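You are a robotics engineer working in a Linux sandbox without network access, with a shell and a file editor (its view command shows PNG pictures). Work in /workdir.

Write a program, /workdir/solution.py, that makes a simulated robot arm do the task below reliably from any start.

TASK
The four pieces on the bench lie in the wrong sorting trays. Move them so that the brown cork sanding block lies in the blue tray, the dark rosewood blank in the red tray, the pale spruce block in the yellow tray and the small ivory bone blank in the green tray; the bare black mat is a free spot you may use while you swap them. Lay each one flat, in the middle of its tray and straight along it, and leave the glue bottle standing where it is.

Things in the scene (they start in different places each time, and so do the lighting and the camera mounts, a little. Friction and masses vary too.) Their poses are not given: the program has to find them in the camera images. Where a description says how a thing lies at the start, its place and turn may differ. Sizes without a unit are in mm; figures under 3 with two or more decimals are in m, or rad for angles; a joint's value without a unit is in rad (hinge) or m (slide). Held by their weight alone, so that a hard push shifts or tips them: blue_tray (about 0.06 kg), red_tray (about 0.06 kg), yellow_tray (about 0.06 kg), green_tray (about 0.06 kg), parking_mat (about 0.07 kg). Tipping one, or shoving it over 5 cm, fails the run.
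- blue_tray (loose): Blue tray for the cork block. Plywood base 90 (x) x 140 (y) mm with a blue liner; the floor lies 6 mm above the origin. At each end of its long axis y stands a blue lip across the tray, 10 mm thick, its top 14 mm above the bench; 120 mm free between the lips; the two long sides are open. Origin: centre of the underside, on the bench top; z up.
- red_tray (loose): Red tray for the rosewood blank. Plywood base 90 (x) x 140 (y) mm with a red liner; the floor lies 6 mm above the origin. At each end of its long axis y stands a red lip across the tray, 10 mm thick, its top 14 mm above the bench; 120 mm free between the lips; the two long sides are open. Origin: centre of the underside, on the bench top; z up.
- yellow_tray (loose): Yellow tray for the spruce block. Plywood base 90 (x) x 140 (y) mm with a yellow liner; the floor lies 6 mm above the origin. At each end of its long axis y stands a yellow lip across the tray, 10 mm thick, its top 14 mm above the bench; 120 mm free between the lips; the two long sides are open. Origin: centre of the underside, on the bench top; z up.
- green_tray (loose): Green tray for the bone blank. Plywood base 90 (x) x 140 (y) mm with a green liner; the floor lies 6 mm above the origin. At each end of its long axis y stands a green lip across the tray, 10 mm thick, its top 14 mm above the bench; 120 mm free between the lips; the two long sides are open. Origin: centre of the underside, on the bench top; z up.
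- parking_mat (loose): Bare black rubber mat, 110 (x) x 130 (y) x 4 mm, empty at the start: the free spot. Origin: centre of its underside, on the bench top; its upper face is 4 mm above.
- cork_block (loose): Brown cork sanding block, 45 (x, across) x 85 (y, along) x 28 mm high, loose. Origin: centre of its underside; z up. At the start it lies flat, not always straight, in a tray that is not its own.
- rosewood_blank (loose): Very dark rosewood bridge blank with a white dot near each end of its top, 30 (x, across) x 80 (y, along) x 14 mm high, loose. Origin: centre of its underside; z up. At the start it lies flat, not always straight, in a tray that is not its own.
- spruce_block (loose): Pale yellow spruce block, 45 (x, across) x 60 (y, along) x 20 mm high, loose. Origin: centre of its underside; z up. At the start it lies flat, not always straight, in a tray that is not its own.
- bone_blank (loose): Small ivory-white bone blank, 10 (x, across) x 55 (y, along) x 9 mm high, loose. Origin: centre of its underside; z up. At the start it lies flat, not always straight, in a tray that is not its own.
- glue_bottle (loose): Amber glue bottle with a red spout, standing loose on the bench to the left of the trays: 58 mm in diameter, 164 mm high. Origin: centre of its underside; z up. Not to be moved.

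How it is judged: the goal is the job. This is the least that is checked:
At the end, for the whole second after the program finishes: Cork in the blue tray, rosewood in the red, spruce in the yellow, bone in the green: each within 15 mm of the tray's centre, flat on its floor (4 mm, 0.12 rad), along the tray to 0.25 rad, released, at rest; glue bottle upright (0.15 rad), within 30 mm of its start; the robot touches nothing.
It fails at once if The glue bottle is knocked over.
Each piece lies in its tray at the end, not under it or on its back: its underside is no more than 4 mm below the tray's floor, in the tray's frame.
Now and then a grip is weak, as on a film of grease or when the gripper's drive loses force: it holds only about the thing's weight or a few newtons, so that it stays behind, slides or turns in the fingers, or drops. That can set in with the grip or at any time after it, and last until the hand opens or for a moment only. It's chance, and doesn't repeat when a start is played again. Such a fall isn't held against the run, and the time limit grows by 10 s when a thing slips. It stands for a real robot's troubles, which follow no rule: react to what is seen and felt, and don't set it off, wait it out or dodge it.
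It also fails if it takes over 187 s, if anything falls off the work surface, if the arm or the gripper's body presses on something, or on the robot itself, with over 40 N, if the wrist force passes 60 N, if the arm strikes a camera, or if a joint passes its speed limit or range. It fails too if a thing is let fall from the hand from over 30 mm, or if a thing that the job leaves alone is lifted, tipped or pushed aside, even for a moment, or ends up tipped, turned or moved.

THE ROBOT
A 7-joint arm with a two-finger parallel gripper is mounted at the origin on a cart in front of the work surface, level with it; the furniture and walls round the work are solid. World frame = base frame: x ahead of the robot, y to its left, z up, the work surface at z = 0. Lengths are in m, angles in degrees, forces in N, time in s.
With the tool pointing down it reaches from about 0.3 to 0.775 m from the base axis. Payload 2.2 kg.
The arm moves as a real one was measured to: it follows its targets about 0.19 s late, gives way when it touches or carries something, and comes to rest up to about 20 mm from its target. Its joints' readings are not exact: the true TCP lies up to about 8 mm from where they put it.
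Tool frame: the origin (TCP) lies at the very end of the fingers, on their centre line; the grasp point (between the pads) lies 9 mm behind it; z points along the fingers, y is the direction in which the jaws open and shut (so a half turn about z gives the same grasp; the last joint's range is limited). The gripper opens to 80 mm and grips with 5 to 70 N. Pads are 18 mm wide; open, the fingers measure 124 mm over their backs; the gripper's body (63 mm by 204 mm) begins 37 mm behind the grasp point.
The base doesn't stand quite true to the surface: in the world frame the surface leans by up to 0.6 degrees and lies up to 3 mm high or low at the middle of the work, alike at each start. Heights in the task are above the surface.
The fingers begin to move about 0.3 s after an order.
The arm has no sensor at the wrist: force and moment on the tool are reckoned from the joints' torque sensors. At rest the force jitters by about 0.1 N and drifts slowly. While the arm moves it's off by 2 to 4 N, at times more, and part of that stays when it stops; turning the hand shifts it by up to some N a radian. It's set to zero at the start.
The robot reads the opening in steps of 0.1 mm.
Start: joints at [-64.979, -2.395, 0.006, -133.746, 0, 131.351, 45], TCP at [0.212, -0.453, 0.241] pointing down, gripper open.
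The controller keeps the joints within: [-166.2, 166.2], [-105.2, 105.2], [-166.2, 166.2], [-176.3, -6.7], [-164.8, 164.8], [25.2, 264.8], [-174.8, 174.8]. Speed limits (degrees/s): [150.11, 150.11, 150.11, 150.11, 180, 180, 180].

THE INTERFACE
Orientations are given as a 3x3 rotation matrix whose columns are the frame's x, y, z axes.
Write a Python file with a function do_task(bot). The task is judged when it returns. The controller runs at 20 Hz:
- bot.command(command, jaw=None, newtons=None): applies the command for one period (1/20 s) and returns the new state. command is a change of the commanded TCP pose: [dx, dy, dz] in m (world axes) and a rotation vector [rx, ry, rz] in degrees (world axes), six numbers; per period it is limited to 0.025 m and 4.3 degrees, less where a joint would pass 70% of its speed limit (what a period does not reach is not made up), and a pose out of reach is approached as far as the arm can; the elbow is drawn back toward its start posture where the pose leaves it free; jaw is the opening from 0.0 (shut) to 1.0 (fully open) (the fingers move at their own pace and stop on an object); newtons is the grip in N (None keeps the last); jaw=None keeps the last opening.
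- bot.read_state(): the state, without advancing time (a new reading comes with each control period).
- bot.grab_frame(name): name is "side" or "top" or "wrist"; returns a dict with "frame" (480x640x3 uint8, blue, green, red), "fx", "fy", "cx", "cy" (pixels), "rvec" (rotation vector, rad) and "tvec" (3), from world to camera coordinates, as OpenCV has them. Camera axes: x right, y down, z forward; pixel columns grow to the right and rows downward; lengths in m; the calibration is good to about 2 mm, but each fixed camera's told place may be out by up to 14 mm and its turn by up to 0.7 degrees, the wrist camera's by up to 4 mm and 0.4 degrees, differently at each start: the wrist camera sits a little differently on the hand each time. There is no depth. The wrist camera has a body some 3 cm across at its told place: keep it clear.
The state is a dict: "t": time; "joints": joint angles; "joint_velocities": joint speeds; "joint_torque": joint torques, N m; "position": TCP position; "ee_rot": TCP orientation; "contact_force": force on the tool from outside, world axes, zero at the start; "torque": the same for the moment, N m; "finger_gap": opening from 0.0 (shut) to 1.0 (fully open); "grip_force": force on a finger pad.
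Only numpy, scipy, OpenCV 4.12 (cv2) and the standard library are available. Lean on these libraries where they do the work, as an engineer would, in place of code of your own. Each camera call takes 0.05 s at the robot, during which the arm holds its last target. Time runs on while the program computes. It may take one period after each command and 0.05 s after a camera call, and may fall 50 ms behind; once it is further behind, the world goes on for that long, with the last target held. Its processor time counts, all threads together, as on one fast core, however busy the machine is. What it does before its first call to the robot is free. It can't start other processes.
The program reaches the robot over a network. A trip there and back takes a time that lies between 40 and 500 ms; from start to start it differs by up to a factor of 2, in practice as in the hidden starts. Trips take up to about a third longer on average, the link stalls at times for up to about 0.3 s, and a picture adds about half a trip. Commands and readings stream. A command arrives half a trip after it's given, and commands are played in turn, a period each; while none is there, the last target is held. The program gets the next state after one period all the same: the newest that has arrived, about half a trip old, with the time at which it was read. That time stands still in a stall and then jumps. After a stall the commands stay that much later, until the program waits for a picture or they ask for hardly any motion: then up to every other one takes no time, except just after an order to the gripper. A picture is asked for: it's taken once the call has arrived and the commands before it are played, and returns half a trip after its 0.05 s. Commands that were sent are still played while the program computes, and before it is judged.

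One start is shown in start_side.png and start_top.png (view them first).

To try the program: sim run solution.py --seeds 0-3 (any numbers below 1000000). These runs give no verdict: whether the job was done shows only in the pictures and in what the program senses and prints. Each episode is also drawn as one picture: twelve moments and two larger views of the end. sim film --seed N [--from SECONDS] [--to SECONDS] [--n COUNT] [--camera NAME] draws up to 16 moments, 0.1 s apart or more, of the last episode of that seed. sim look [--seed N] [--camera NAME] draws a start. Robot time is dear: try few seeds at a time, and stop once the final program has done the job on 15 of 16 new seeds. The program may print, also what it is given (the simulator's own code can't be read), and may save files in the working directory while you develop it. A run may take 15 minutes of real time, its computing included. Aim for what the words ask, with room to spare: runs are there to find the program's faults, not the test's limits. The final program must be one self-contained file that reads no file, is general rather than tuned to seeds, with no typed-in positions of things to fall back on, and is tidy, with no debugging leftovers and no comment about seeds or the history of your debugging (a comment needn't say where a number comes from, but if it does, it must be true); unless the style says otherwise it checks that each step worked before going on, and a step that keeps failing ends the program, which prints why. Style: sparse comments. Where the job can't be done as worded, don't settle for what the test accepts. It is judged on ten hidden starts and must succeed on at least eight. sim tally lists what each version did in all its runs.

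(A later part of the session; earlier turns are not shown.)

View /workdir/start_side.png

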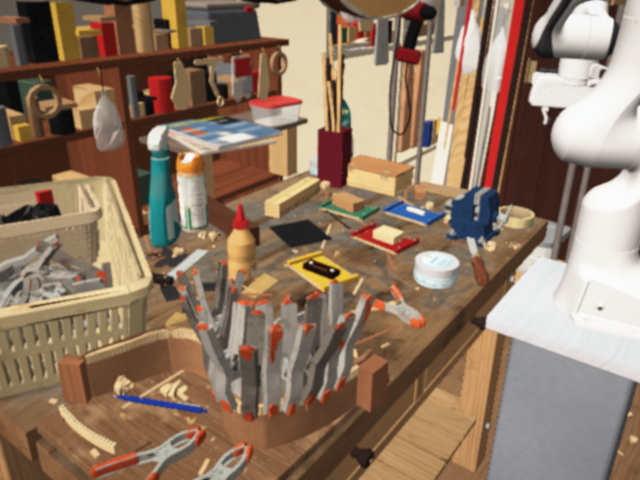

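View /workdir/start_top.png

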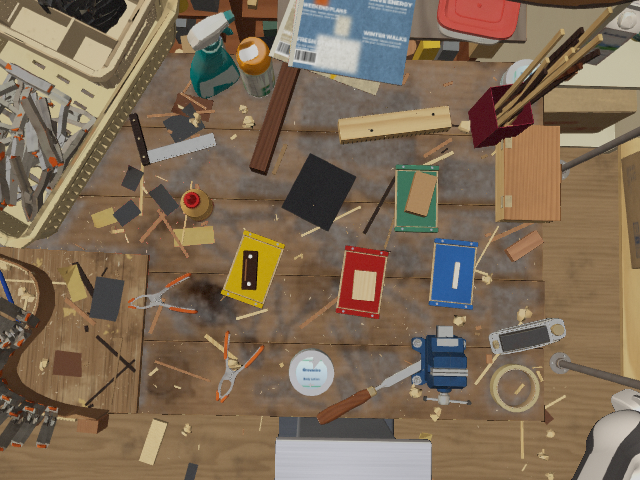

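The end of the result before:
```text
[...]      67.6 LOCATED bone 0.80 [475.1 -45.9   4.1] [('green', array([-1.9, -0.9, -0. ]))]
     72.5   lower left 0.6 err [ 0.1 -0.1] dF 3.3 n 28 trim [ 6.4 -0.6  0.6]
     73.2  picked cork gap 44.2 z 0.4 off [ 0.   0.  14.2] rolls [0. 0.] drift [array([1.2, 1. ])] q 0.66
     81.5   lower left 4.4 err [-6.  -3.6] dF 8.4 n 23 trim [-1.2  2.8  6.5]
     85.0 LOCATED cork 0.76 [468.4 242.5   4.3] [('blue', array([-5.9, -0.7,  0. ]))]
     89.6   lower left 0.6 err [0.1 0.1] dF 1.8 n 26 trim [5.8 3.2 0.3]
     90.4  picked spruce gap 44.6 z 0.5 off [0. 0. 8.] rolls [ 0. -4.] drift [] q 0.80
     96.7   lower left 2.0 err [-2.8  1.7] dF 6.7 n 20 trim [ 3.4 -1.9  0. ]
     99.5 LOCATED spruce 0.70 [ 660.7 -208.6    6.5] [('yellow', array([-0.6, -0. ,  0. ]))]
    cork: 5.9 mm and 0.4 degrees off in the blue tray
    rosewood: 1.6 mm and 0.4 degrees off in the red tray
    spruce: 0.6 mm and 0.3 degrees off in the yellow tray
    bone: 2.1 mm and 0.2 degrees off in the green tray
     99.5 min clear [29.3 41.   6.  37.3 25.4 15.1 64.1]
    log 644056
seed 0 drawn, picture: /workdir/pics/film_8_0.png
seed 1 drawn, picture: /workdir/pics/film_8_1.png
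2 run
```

View /workdir/pics/film_8_1.png

```bash
cd /workdir; cat > tr.py <<'E'
import pickle,sys,numpy as np
from scipy.spatial.transform import Rotation as Ro
np.set_printoptions(precision=1,suppress=True,linewidth=200)
L,IM=pickle.load(open(f'data/run_{sys.argv[1]}.pkl','rb'))
for g,tr,s,R in [l for l in L if float(sys.argv[2])<l[2]['t']<float(sys.argv[3])][::int(sys.argv[4])]:
    print('%.2f'%s['t'],g*1e3,s['position']*1e3,tr[:3]*1e3,Ro.from_matrix(R).as_euler('ZYX',degrees=True),s['contact_force'],'%.1f %.1f'%(s['finger_gap']*80,s['grip_force']))
E
python3 tr.py 644056 55 65.6 2; python3 tr.py 644056 19.5 21.5 2;python3 tr.py 644056 47.2 49.2 2;python3 -c "
import pickle,cv2,numpy as np
L,IM=pickle.load(open('data/run_662928.pkl','rb'));I=[]
for t,im,*_ in IM[4:24]:
    im=cv2.resize(im,(400,300));cv2.putText(im,'%.1f'%t,(5,20),0,.7,(255,255,255),2);I.append(im)
cv2.imwrite('m.png',np.vstack([np.hstack(I[k:k+5]) for k in range(0,20,5)]))"
```

View /workdir/m.png

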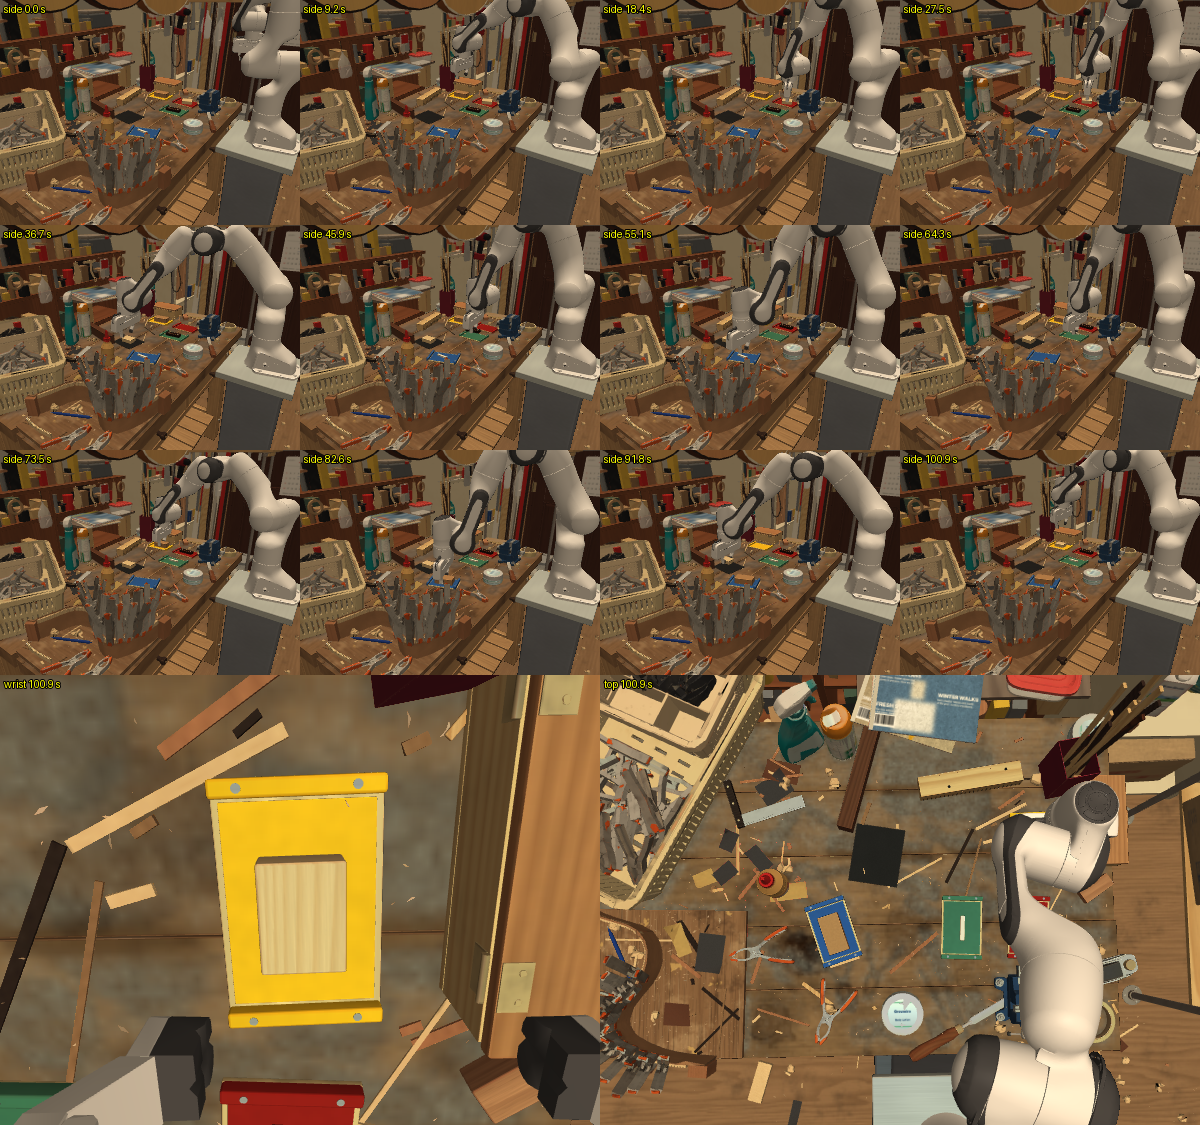

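```text
55.02 [479.4 246.4  32.8] [473.6 241.   43.4] [ 0. -0.  0.] [-2.   0.7  0.1] [3.5 8.  0.6] 28.0 0.0
55.12 [479.4 246.4  32.8] [474.1 241.3  36.2] [ 0. -0.  0.] [-1.9  0.8  0.1] [2.5 7.5 1.1] 28.0 0.0
55.23 [479.4 246.4  32.8] [474.7 241.6  32.5] [ 0. -0.  0.] [-1.9  0.8  0. ] [2.  8.1 0.7] 28.0 0.0
55.32 [479.4 246.4  32.8] [475.4 241.8  31.8] [ 0. -0.  0.] [-1.9  0.7 -0.1] [2.1 7.7 0.5] 28.0 0.0
55.42 [479.4 246.4  32.8] [476.3 242.1  32.4] [0.7 0.9 0.2] [-1.8  0.6 -0.1] [1.9 7.6 0.5] 28.0 0.0
55.52 [479.4 246.4  32.8] [476.8 242.2  32.6] [1.3 1.7 0.2] [-1.8  0.5 -0.2] [1.9 7.7 0.1] 28.0 0.0
55.62 [479.4 246.4  32.8] [477.3 242.3  32.7] [1.6 2.2 0.2] [-1.7  0.4 -0.3] [ 1.8  7.9 -0. ] 28.0 0.0
55.73 [479.4 246.4  32.8] [477.8 242.7  33.1] [1.6 2.2 0.2] [-1.7  0.3 -0.3] [ 1.9  7.5 -0. ] 28.0 0.0
55.83 [479.4 246.4  32.8] [478.2 243.3  33.3] [1.6 2.2 0.2] [-1.7  0.1 -0.4] [ 1.8  7.5 -0.1] 28.0 0.0
55.92 [479.4 246.4  32.8] [478.4 243.6  33.5] [1.6 2.2 0.2] [-1.7  0.1 -0.4] [ 1.6  7.6 -0.2] 28.0 0.0
56.19 [478.4 246.5  28.8] [478.4 243.7  33.4] [1.6 2.2 0.2] [-1.9  0.  -0.5] [ 1.6  7.8 -0.1] 28.0 0.0
56.29 [477.9 246.6  24.8] [478.4 243.7  33.4] [1.6 2.2 0.2] [-1.9  0.  -0.5] [ 1.5  7.8 -0.1] 28.0 0.0
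56.39 [477.9 246.6  20.8] [478.5 243.8  32.8] [1.6 2.2 0.2] [-1.9 -0.  -0.5] [1.8 7.7 0.3] 28.0 0.0
56.48 [477.9 246.6  16.8] [478.2 244.   31. ] [1.6 2.2 0.2] [-1.9 -0.1 -0.5] [2.5 7.4 1. ] 28.0 0.0
56.58 [477.9 246.6  12.8] [477.4 244.1  27.1] [1.6 2.4 0.2] [-1.9 -0.1 -0.4] [3.5 7.2 0.7] 28.0 0.0
56.69 [477.9 246.6   9.1] [476.3 243.8  22.3] [1.7 2.8 0.2] [-2.  -0.  -0.4] [2.9 7.  0.7] 28.0 0.0
56.79 [477.9 246.6   6.9] [475.7 243.6  17.9] [2.  3.2 0.2] [-2.  -0.  -0.4] [2.6 6.5 1. ] 28.0 0.0
56.89 [477.9 246.6   5.5] [475.5 243.8  13.8] [2.3 3.7 0.2] [-2.1  0.  -0.4] [2.  6.8 1.4] 28.0 0.0
56.99 [477.9 246.6   4.7] [475.7 244.2  10.6] [2.7 4.2 0.2] [-2.2  0.1 -0.3] [1.6 7.  1.3] 28.0 0.0
57.09 [477.9 246.6   4.2] [476.1 244.8   8.4] [3.  4.5 0.2] [-2.3  0.1 -0.3] [1.9 7.3 1. ] 28.0 0.0
57.18 [477.9 246.6   4.2] [476.6 245.4   7.2] [3.3 4.8 0.2] [-2.4  0.1 -0.3] [0.1 5.8 6.2] 28.0 3.2
57.29 [477.9 246.6   5.2] [477.4 246.    7.4] [3.3 4.8 0.2] [-2.5  0.  -0.2] [2.1 6.9 0.4] 28.0 0.0
57.39 [477.9 246.6   5.2] [477.8 246.4   7.3] [3.3 4.8 0.2] [-2.6  0.  -0.2] [1.6 6.6 2.2] 28.0 1.0
57.49 [477.9 246.6   5.2] [478.  246.6   7.4] [3.3 4.8 0.2] [-2.7 -0.  -0.2] [1.8 7.1 0.5] 28.0 0.0
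57.59 [477.9 246.6   5.2] [478.  246.8   7.4] [3.3 4.8 0.2] [-2.8 -0.  -0.2] [1.9 7.4 0.6] 27.7 0.0
57.69 [477.9 246.6   5.2] [478.  246.9   7.4] [3.3 4.8 0.2] [-2.9 -0.  -0.2] [2.2 7.3 0.7] 20.3 0.0
57.78 [477.9 246.6   5.2] [477.9 247.    7.4] [3.3 4.8 0.2] [-2.9 -0.  -0.2] [2.3 7.4 0.7] 11.6 0.0
57.89 [477.9 246.6   5.2] [478.  247.1   7.5] [3.3 4.8 0.2] [-3.  -0.  -0.2] [2.2 7.4 1. ] 9.7 25.0
57.99 [477.9 246.6   5.2] [478.  247.    7.4] [3.3 4.8 0.2] [-3.1 -0.  -0.2] [2.  7.4 1. ] 9.7 25.0
58.08 [477.9 246.6   8. ] [477.9 247.1   7.4] [3.3 4.8 0.2] [-3.1 -0.  -0.2] [2.  7.4 1.1] 9.7 25.0
58.19 [477.9 246.6  15.3] [478.  247.1   7.5] [3.3 4.8 0.2] [-3.2 -0.  -0.2] [1.9 7.3 1. ] 9.7 25.0
58.29 [477.9 246.6  24.4] [478.2 247.3   7.6] [3.3 4.8 0.2] [-3.2 -0.1 -0.2] [1.8 7.5 0.3] 9.7 25.0
58.38 [477.9 246.6  31.7] [479.1 248.    8.3] [3.3 4.8 0.2] [-3.3 -0.1 -0.1] [ 1.8  7.4 -0.2] 9.7 25.0
58.48 [477.9 246.6  34.5] [480.9 249.2  10.9] [3.3 4.8 0.2] [-3.4 -0.4  0.1] [ 1.4  7.  -1.5] 9.7 25.0
58.59 [477.9 246.6  34.5] [484. 251.  17.] [3.3 4.8 0.2] [-3.5 -0.9  0.4] [ 2.6  6.4 -1.5] 9.7 25.0
58.69 [477.9 246.6  34.5] [486.3 252.2  23.2] [3.3 4.8 0.2] [-3.6 -1.2  0.6] [ 2.7  5.9 -0.8] 9.8 12.8
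58.78 [477.9 246.6  34.5] [487.4 252.8  27.1] [3.3 4.8 0.2] [-3.7 -1.4  0.6] [ 3.1  6.3 -1.5] 9.8 12.1
58.88 [477.9 246.6  34.5] [487.9 253.2  28.9] [2.3 4.2 0.9] [-3.7 -1.4  0.7] [ 3.1  6.1 -1.7] 9.8 12.1
58.99 [477.9 246.6  34.5] [487.9 253.2  28.9] [0.3 2.8 2. ] [-3.7 -1.4  0.7] [ 2.9  6.2 -2.2] 9.8 12.1
59.09 [477.9 246.6  34.5] [487.5 252.9  28.7] [-1.7  1.5  3.1] [-3.6 -1.3  0.6] [ 3.   6.1 -1.8] 9.8 12.1
59.15 [477.9 246.6  34.5] [487.  252.6  28.4] [-2.7  0.9  3.7] [-3.5 -1.2  0.5] [ 3.   6.5 -1.7] 9.8 12.1
59.29 [477.9 246.6  34.5] [485.2 251.4  28.1] [-2.7  0.9  3.7] [-3.2 -0.8  0.3] [ 3.2  6.6 -1.1] 9.8 12.1
59.39 [477.9 246.6  34.5] [483.9 250.7  28.8] [-3.4  0.5  4.3] [-3.1 -0.7  0.2] [ 3.7  7.2 -0.8] 9.8 12.1
59.49 [477.9 246.6  34.5] [483.3 250.3  29.6] [-4.5 -0.3  5.4] [-3.  -0.6  0.2] [ 4.1  6.9 -1. ] 9.8 12.1
59.59 [477.9 246.6  34.5] [482.9 250.1  30.1] [-5.6 -1.   6.4] [-3.  -0.6  0.2] [ 4.1  7.  -1.3] 9.8 12.1
59.68 [477.9 246.6  34.5] [482.6 249.8  30.4] [-6.6 -1.7  7.2] [-2.9 -0.6  0.2] [ 4.2  7.2 -1.4] 9.8 12.1
59.79 [477.9 246.6  34.5] [481.8 249.2  30.7] [-7.5 -2.3  8. ] [-2.9 -0.4  0.1] [ 3.8  7.3 -1.4] 9.8 12.1
60.15 [477.9 245.2  34.5] [478.6 247.1  34. ] [-5.4 -1.7  5.8] [-2.6 -0.1 -0. ] [ 2.9  7.  -2. ] 9.8 12.1
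60.25 [477.9 241.1  34.5] [478.3 246.9  34.5] [-3.9 -1.2  4.2] [-2.6 -0.1 -0. ] [ 2.6  6.9 -1.8] 9.8 12.1
60.35 [477.9 234.4  34.5] [478.6 246.   34.5] [-2.8 -0.9  3. ] [-2.6 -0.1 -0.1] [ 2.6  7.  -1.6] 9.8 12.1
60.45 [477.9 225.1  34.5] [479.  243.4  34. ] [-2.  -0.6  2.2] [-2.7 -0.1 -0.2] [ 1.6  7.  -0.7] 9.8 12.1
60.55 [477.8 213.4  34.5] [479.6 238.6  33. ] [-1.5 -0.5  1.6] [-2.7  0.  -0.5] [ 1.4  7.6 -0.7] 9.8 12.1
60.65 [477.8 199.6  34.5] [479.9 231.7  31.5] [-1.1 -0.3  1.1] [-2.6  0.2 -0.8] [ 2.8  8.2 -0.2] 9.8 12.1
60.75 [477.8 184.   34.5] [480.6 222.3  29.7] [-0.8 -0.2  0.8] [-2.5  0.3 -1. ] [1.9 8.3 0.5] 9.8 12.1
60.85 [477.8 166.7  34.5] [481.8 209.8  28.1] [-0.6 -0.2  0.6] [-2.5  0.4 -1. ] [ 2.2  8.7 -0.9] 9.8 12.1
60.95 [477.8 148.2  34.5] [483.  194.4  27. ] [-0.4 -0.1  0.4] [-2.4  0.4 -1. ] [2.4 9.1 0.2] 9.8 12.1
61.05 [477.8 128.7  34.5] [484.  177.   26.5] [-0.3 -0.1  0.3] [-2.4  0.4 -1. ] [2.2 8.1 0.2] 9.8 12.1
61.15 [477.8 108.7  34.5] [484.6 158.3  26.3] [-0.2 -0.1  0.2] [-2.3  0.4 -0.9] [2.  7.9 0.1] 9.8 12.1
61.25 [477.8  88.5  34.5] [484.8 138.8  26.4] [-0.2 -0.   0.2] [-2.2  0.4 -0.9] [ 3.   8.1 -1.2] 9.8 12.1
61.35 [477.8  68.5  34.5] [484.8 118.6  26.6] [-0.1 -0.   0.1] [-2.2  0.5 -0.8] [ 2.6  7.7 -1. ] 9.8 12.1
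61.45 [477.8  49.   34.5] [484.7  98.6  26.8] [-0.1 -0.   0.1] [-2.1  0.5 -0.8] [ 2.4  7.5 -0.4] 9.8 12.1
61.54 [477.8  30.5  34.5] [484.4  80.6  27. ] [-0.1 -0.   0.1] [-2.   0.5 -0.8] [1.9 7.5 0.7] 9.8 12.1
61.65 [477.8  13.2  34.5] [484.1  59.3  27.2] [-0. -0.  0.] [-1.9  0.6 -0.7] [2.4 9.2 0.8] 9.8 12.1
61.75 [477.8  -2.4  34.5] [483.8  39.9  27.4] [-0. -0.  0.] [-1.8  0.6 -0.6] [2.4 7.6 0. ] 9.8 12.1
61.85 [477.8 -16.2  34.5] [483.4  21.4  27.5] [-0. -0.  0.] [-1.7  0.6 -0.6] [3.3 7.  0.6] 9.8 12.1
61.95 [477.8 -27.9  34.5] [483.1   4.3  27.7] [-0. -0.  0.] [-1.7  0.6 -0.6] [ 2.2  7.8 -0.1] 9.8 12.1
62.05 [477.8 -37.2  34.5] [482.8 -10.9  27.9] [-0. -0.  0.] [-1.6  0.7 -0.6] [2.6 7.4 0.1] 9.8 12.1
62.15 [477.8 -43.9  34.5] [482.5 -23.9  28. ] [-0. -0.  0.] [-1.6  0.7 -0.5] [ 3.2  8.  -0.4] 9.8 12.1
62.25 [477.8 -48.1  34.5] [482.  -34.6  28. ] [-0. -0.  0.] [-1.5  0.7 -0.5] [ 3.1  7.9 -0.3] 9.8 12.1
62.35 [477.8 -49.4  34.5] [481.4 -42.8  28. ] [-0. -0.  0.] [-1.5  0.7 -0.5] [ 3.1  7.9 -0.5] 9.8 12.1
62.45 [477.8 -49.4  34.5] [480.9 -48.3  28.1] [-0. -0.  0.] [-1.5  0.7 -0.5] [ 3.1  7.6 -0.6] 9.8 12.1
62.55 [477.8 -49.4  34.5] [480.6 -51.   28.1] [-0. -0.  0.] [-1.5  0.7 -0.5] [ 2.9  7.3 -0.2] 9.8 12.1
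62.64 [477.8 -49.4  34.5] [480.6 -51.5  28.1] [-0. -0.  0.] [-1.5  0.7 -0.5] [ 2.9  7.8 -0.5] 9.8 12.1
62.75 [477.8 -49.4  34.5] [480.6 -51.5  28.1] [-0.3  0.2  0.6] [-1.5  0.7 -0.5] [ 3.1  7.6 -0.6] 9.8 12.1
62.85 [477.8 -49.4  34.5] [480.6 -51.5  28.1] [-0.8  0.6  1.9] [-1.5  0.7 -0.5] [ 3.2  7.4 -0.6] 9.8 12.1
62.95 [477.8 -49.4  34.5] [480.7 -51.5  28.2] [-1.4  1.   3.2] [-1.4  0.7 -0.5] [ 3.1  7.5 -0.9] 9.8 12.1
63.05 [477.8 -49.4  34.5] [481.2 -51.3  28.8] [-2.   1.4  4.5] [-1.4  0.6 -0.5] [ 3.2  7.  -1.2] 9.8 12.1
63.15 [477.8 -49.4  34.5] [481.5 -50.7  29.7] [-2.7  1.7  5.6] [-1.3  0.5 -0.4] [ 2.8  6.9 -1.4] 9.8 12.1
63.25 [477.8 -49.4  34.5] [481.4 -49.9  30.9] [-3.4  2.   6.5] [-1.2  0.3 -0.3] [ 3.4  6.7 -1.6] 9.8 12.1
63.35 [477.8 -49.4  34.5] [480.8 -49.3  32.1] [-3.4  2.   6.5] [-1.1  0.2 -0.2] [ 3.6  6.  -1.9] 9.8 12.1
63.45 [477.8 -49.4  34.5] [480.1 -49.   33.3] [-3.4  2.   6.5] [-1.1  0.1 -0.1] [ 3.8  6.3 -1.8] 9.8 12.1
63.54 [477.8 -49.4  32.5] [479.5 -49.1  34.1] [-3.4  2.   6.5] [-1.1  0.1 -0.1] [ 3.8  5.9 -1.9] 9.8 12.1
63.65 [477.8 -49.4  28.5] [479.1 -49.2  34.6] [-3.4  2.   6.5] [-1.1  0.1 -0.1] [ 4.   6.1 -1.7] 9.8 12.1
63.75 [477.8 -49.4  24.5] [478.9 -49.2  34.6] [-3.4  2.   6.5] [-1.1  0.  -0.1] [ 4.2  5.9 -1.5] 9.8 12.1
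63.85 [477.8 -49.4  20.5] [478.2 -49.   34.2] [-3.4  2.   6.5] [-1.1 -0.1 -0.1] [ 4.5  6.5 -1.2] 9.8 12.1
63.95 [477.8 -49.4  16.5] [477.2 -48.8  33.4] [-3.4  2.   6.5] [-1.1 -0.1 -0. ] [ 4.   6.8 -0.5] 9.8 12.1
64.05 [477.8 -49.4  12.5] [476.3 -48.7  31.5] [-3.3  1.9  6.5] [-1.1 -0.2 -0. ] [ 4.   6.3 -0.4] 9.8 12.1
64.14 [477.8 -49.4   8.5] [475.7 -48.6  28.6] [-3.   1.7  6.5] [-1.1 -0.2 -0. ] [4.  6.8 0.7] 9.8 12.1
64.24 [477.8 -49.4   4.5] [474.8 -48.5  24.6] [-2.7  1.6  6.5] [-1.1 -0.2 -0. ] [3.1 6.1 0.9] 9.8 12.1
64.35 [477.8 -49.4   0.6] [473.5 -48.5  19.9] [-2.1  1.4  6.5] [-1.1 -0.2 -0. ] [2.5 5.2 1.8] 9.8 12.1
64.45 [477.8 -49.4  -1.9] [472.3 -48.5  15.7] [-1.4  1.3  6.5] [-1.1 -0.2 -0. ] [3.4 5.8 2.6] 9.8 12.1
64.55 [477.8 -49.4  -3.4] [471.2 -48.5  11.8] [-0.5  1.1  6.5] [-1.1 -0.1  0. ] [2.7 6.  2.3] 9.8 12.1
64.65 [477.8 -49.4  -4.4] [470.9 -48.6   8.5] [0.6 1.  6.5] [-1.1 -0.1  0. ] [2.6 6.6 1.8] 9.8 12.1
64.75 [477.8 -49.4  -5. ] [471.6 -48.7   6.3] [1.7 0.8 6.5] [-1.1 -0.1  0. ] [-0.1  7.  12. ] 9.8 17.0
64.85 [477.8 -49.4  -2.7] [473.8 -49.    6.4] [1.7 0.8 6.5] [-1.1 -0.3 -0. ] [1.4 7.1 5.2] 9.8 13.6
64.95 [477.8 -49.4  -2.7] [475.5 -49.2   6.5] [1.7 0.8 6.5] [-1.1 -0.4 -0. ] [1.7 6.9 2.7] 9.8 11.9
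65.05 [477.8 -49.4  -2.7] [476.3 -49.3   6.5] [1.7 0.8 6.5] [-1.1 -0.4 -0. ] [1.8 7.2 2.3] 9.8 12.1
65.15 [477.8 -49.4  -2.7] [476.4 -49.3   6.5] [1.7 0.8 6.5] [-1.1 -0.4 -0. ] [1.9 6.9 1.9] 10.2 0.4
65.25 [477.8 -49.4  -2.7] [476.5 -49.6   6.6] [1.7 0.8 6.5] [-1.1 -0.4 -0. ] [2.1 6.9 1.9] 17.5 0.4
65.35 [477.8 -49.4  -2.7] [476.6 -50.    6.6] [1.7 0.8 6.5] [-1.1 -0.5 -0. ] [2.2 7.2 1.6] 23.2 0.3
65.45 [477.8 -49.4  -0.6] [476.6 -50.2   6.6] [1.7 0.8 6.5] [-1.1 -0.5 -0. ] [2.1 7.3 1.7] 23.9 0.4
65.55 [477.8 -49.4   5.5] [476.6 -50.2   6.7] [1.7 0.8 6.5] [-1.1 -0.5 -0. ] [2.1 7.4 1.7] 24.0 0.4
19.51 [ 469.4 -193.9    9.9] [ 470.2 -194.3   12.1] [ 4.5 -2.   0.3] [22.5 -0.1  0.2] [1.7 7.5 1.2] 49.8 0.0
19.61 [ 469.4 -193.9    9.9] [ 470.2 -194.4   12. ] [ 4.5 -2.   0.3] [22.6 -0.1  0.2] [1.6 7.6 1.1] 44.6 25.0
19.71 [ 469.4 -193.9    9.9] [ 470.2 -194.3   12.1] [ 4.5 -2.   0.3] [22.6 -0.1  0.2] [1.4 7.6 1.3] 44.6 25.0
19.81 [ 469.4 -193.9   10.5] [ 470.2 -194.3   12. ] [ 4.5 -2.   0.3] [22.7 -0.1  0.2] [1.4 7.4 1.2] 44.7 4.4
19.91 [ 469.4 -193.9   15.2] [ 470.2 -194.4   12. ] [ 4.5 -2.   0.3] [22.7 -0.1  0.2] [1.5 7.5 1. ] 44.7 0.7
20.01 [ 469.4 -193.9   23. ] [ 470.2 -194.5   12.1] [ 4.5 -2.   0.3] [22.8 -0.1  0.2] [1.4 7.5 0.8] 44.7 0.7
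20.10 [ 469.4 -193.9   31.6] [ 470.7 -194.7   12.3] [ 4.5 -2.   0.3] [22.8 -0.1  0.2] [1.  7.7 0.3] 44.7 0.7
20.21 [ 469.4 -193.9   38.1] [ 472.3 -195.4   13.7] [ 4.5 -2.   0.3] [22.9 -0.3  0. ] [ 0.6  7.9 -0.4] 44.7 0.7
20.31 [ 469.4 -193.9   40.5] [ 474.7 -196.3   17.7] [ 4.5 -2.   0.3] [23.  -0.6 -0.3] [ 0.7  8.5 -2.4] 44.8 0.7
20.41 [ 469.4 -193.9   40.5] [ 477.8 -197.5   24.1] [ 4.5 -2.   0.3] [23.  -1.  -0.7] [ 1.1  9.2 -1.7] 44.7 0.7
20.56 [ 469.4 -193.9   40.5] [ 480.6 -198.5   32.7] [ 4.5 -2.   0.3] [23.1 -1.2 -0.9] [ 1.9  8.3 -0.4] 22.5 0.0
20.65 [ 469.4 -193.9   40.5] [ 481.2 -199.    35.2] [ 4.5 -2.   0.3] [23.1 -1.3 -1. ] [ 1.8  7.6 -0.1] 5.4 0.0
20.76 [ 469.4 -193.9   40.5] [ 481.3 -199.3   35.7] [ 4.5 -2.   0.3] [23.1 -1.3 -1. ] [ 1.4  7.4 -0. ] 0.6 0.0
20.86 [ 469.4 -193.9   40.5] [ 480.9 -199.2   35.5] [ 4.5 -2.   0.3] [23.2 -1.3 -1. ] [ 1.5  7.4 -0.1] 0.5 0.0
20.96 [ 469.4 -193.9   40.5] [ 480.7 -199.2   35.3] [ 4.5 -2.   0.3] [23.2 -1.3 -0.9] [ 1.7  7.5 -0. ] 3.8 0.0
21.06 [ 469.4 -193.9   40.5] [ 480.6 -199.1   35.3] [ 4.5 -2.   0.3] [23.2 -1.3 -0.9] [1.7 7.4 0.2] 12.8 0.0
21.16 [ 469.4 -193.9   40.5] [ 480.6 -199.1   35.3] [ 4.5 -2.   0.3] [23.2 -1.3 -0.9] [1.8 7.3 0.1] 22.7 0.0
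21.25 [ 469.4 -193.9   40.5] [ 480.6 -199.1   35.3] [ 4.5 -2.   0.3] [23.3 -1.3 -0.9] [1.9 7.3 0. ] 31.7 0.0
21.36 [ 469.4 -193.9   40.5] [ 480.6 -199.1   35.2] [ 4.5 -2.   0.3] [23.3 -1.3 -0.9] [1.8 7.4 0.1] 42.5 0.0
21.46 [ 469.4 -193.9   40.5] [ 480.6 -199.1   35.2] [ 4.5 -2.   0.3] [23.3 -1.3 -0.9] [1.7 7.5 0.2] 52.4 0.0
47.21 [ 476.  -195.4   35.5] [ 474.2 -195.8   35.6] [-0.1  0.   0.1] [-3.2 -1.  -0.7] [ 2.1  7.6 -0. ] 29.7 25.0
47.31 [ 476.  -195.4   33.5] [ 474.3 -195.8   35.3] [-0.1  0.   0.1] [-3.2 -1.  -0.7] [ 2.1  7.7 -0.3] 29.7 25.0
47.41 [ 476.  -195.4   29.5] [ 474.3 -195.8   35.2] [-0.1  0.   0.1] [-3.2 -1.  -0.7] [1.9 7.4 0. ] 29.7 25.0
47.51 [ 476.  -195.4   25.5] [ 474.2 -195.8   35. ] [-0.1  0.   0.1] [-3.2 -1.  -0.7] [2.1 7.1 0.5] 29.7 25.0
47.61 [ 476.  -195.4   21.5] [ 473.5 -195.6   33.3] [-0.1  0.   0.1] [-3.2 -0.8 -0.7] [2.7 6.3 0.7] 29.7 25.0
47.71 [ 476.  -195.4   17.5] [ 472.6 -195.3   30.3] [-0.1  0.   0.1] [-3.2 -0.5 -0.6] [3.1 6.1 1.3] 29.7 25.0
47.81 [ 476.  -195.4   13.5] [ 471.8 -195.    26.4] [ 0.5 -0.   0.1] [-3.2 -0.2 -0.5] [3.3 6.4 1.6] 29.7 25.0
47.91 [ 476.  -195.4    9.5] [ 471.3 -194.6   22.3] [ 1.2 -0.1  0.1] [-3.1  0.1 -0.4] [3.3 6.7 1.6] 29.7 25.0
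48.01 [ 476.  -195.4    6.6] [ 471.2 -194.2   18.3] [ 2.  -0.3  0.1] [-3.1  0.4 -0.3] [3.4 6.9 1.8] 29.7 25.0
48.11 [ 476.  -195.4    4.7] [ 471.5 -193.9   14.4] [ 2.8 -0.5  0.1] [-3.1  0.6 -0.2] [3.5 7.  1.9] 29.7 25.0
48.21 [ 476.  -195.4    3.4] [ 472.3 -194.    10.9] [ 3.4 -0.7  0.1] [-3.   0.7 -0.1] [3.8 6.4 1.5] 29.7 25.0
48.31 [ 476.  -195.4    2.7] [ 473.2 -194.2    7.9] [ 4.  -1.   0.1] [-3.1  0.7 -0.1] [3.  6.8 1.7] 29.7 25.0
48.41 [ 476.  -195.4    4.7] [ 474.7 -194.9    7.3] [ 4.2 -1.1  0.1] [-3.1  0.5 -0.1] [3.3 6.8 1.8] 29.7 25.0
48.51 [ 476.  -195.4    4.7] [ 475.6 -195.2    7.1] [ 4.2 -1.1  0.1] [-3.1  0.4 -0.1] [3.1 6.8 1.2] 29.7 25.0
48.61 [ 476.  -195.4    4.7] [ 476.1 -195.5    7.1] [ 4.2 -1.1  0.1] [-3.2  0.4 -0.1] [2.1 7.1 2.6] 29.7 25.0
48.71 [ 476.  -195.4    4.7] [ 476.3 -195.5    7.1] [ 4.2 -1.1  0.1] [-3.2  0.3 -0.1] [2.4 7.  1.5] 29.7 25.0
48.80 [ 476.  -195.4    4.7] [ 476.3 -195.5    7.1] [ 4.2 -1.1  0.1] [-3.2  0.3 -0. ] [2.6 7.  1.3] 32.4 0.0
48.91 [ 476.  -195.4    4.7] [ 476.4 -195.4    7. ] [ 4.2 -1.1  0.1] [-3.2  0.3 -0. ] [2.7 6.9 1.4] 41.4 0.0
49.01 [ 476.  -195.4    5.3] [ 476.4 -195.4    7. ] [ 4.2 -1.1  0.1] [-3.2  0.3 -0. ] [2.7 6.7 1.5] 43.6 0.0
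49.09 [ 476.  -195.4    9.5] [ 476.4 -195.4    6.9] [ 4.2 -1.1  0.1] [-3.2  0.3  0. ] [2.7 6.7 1.6] 44.0 0.0
```

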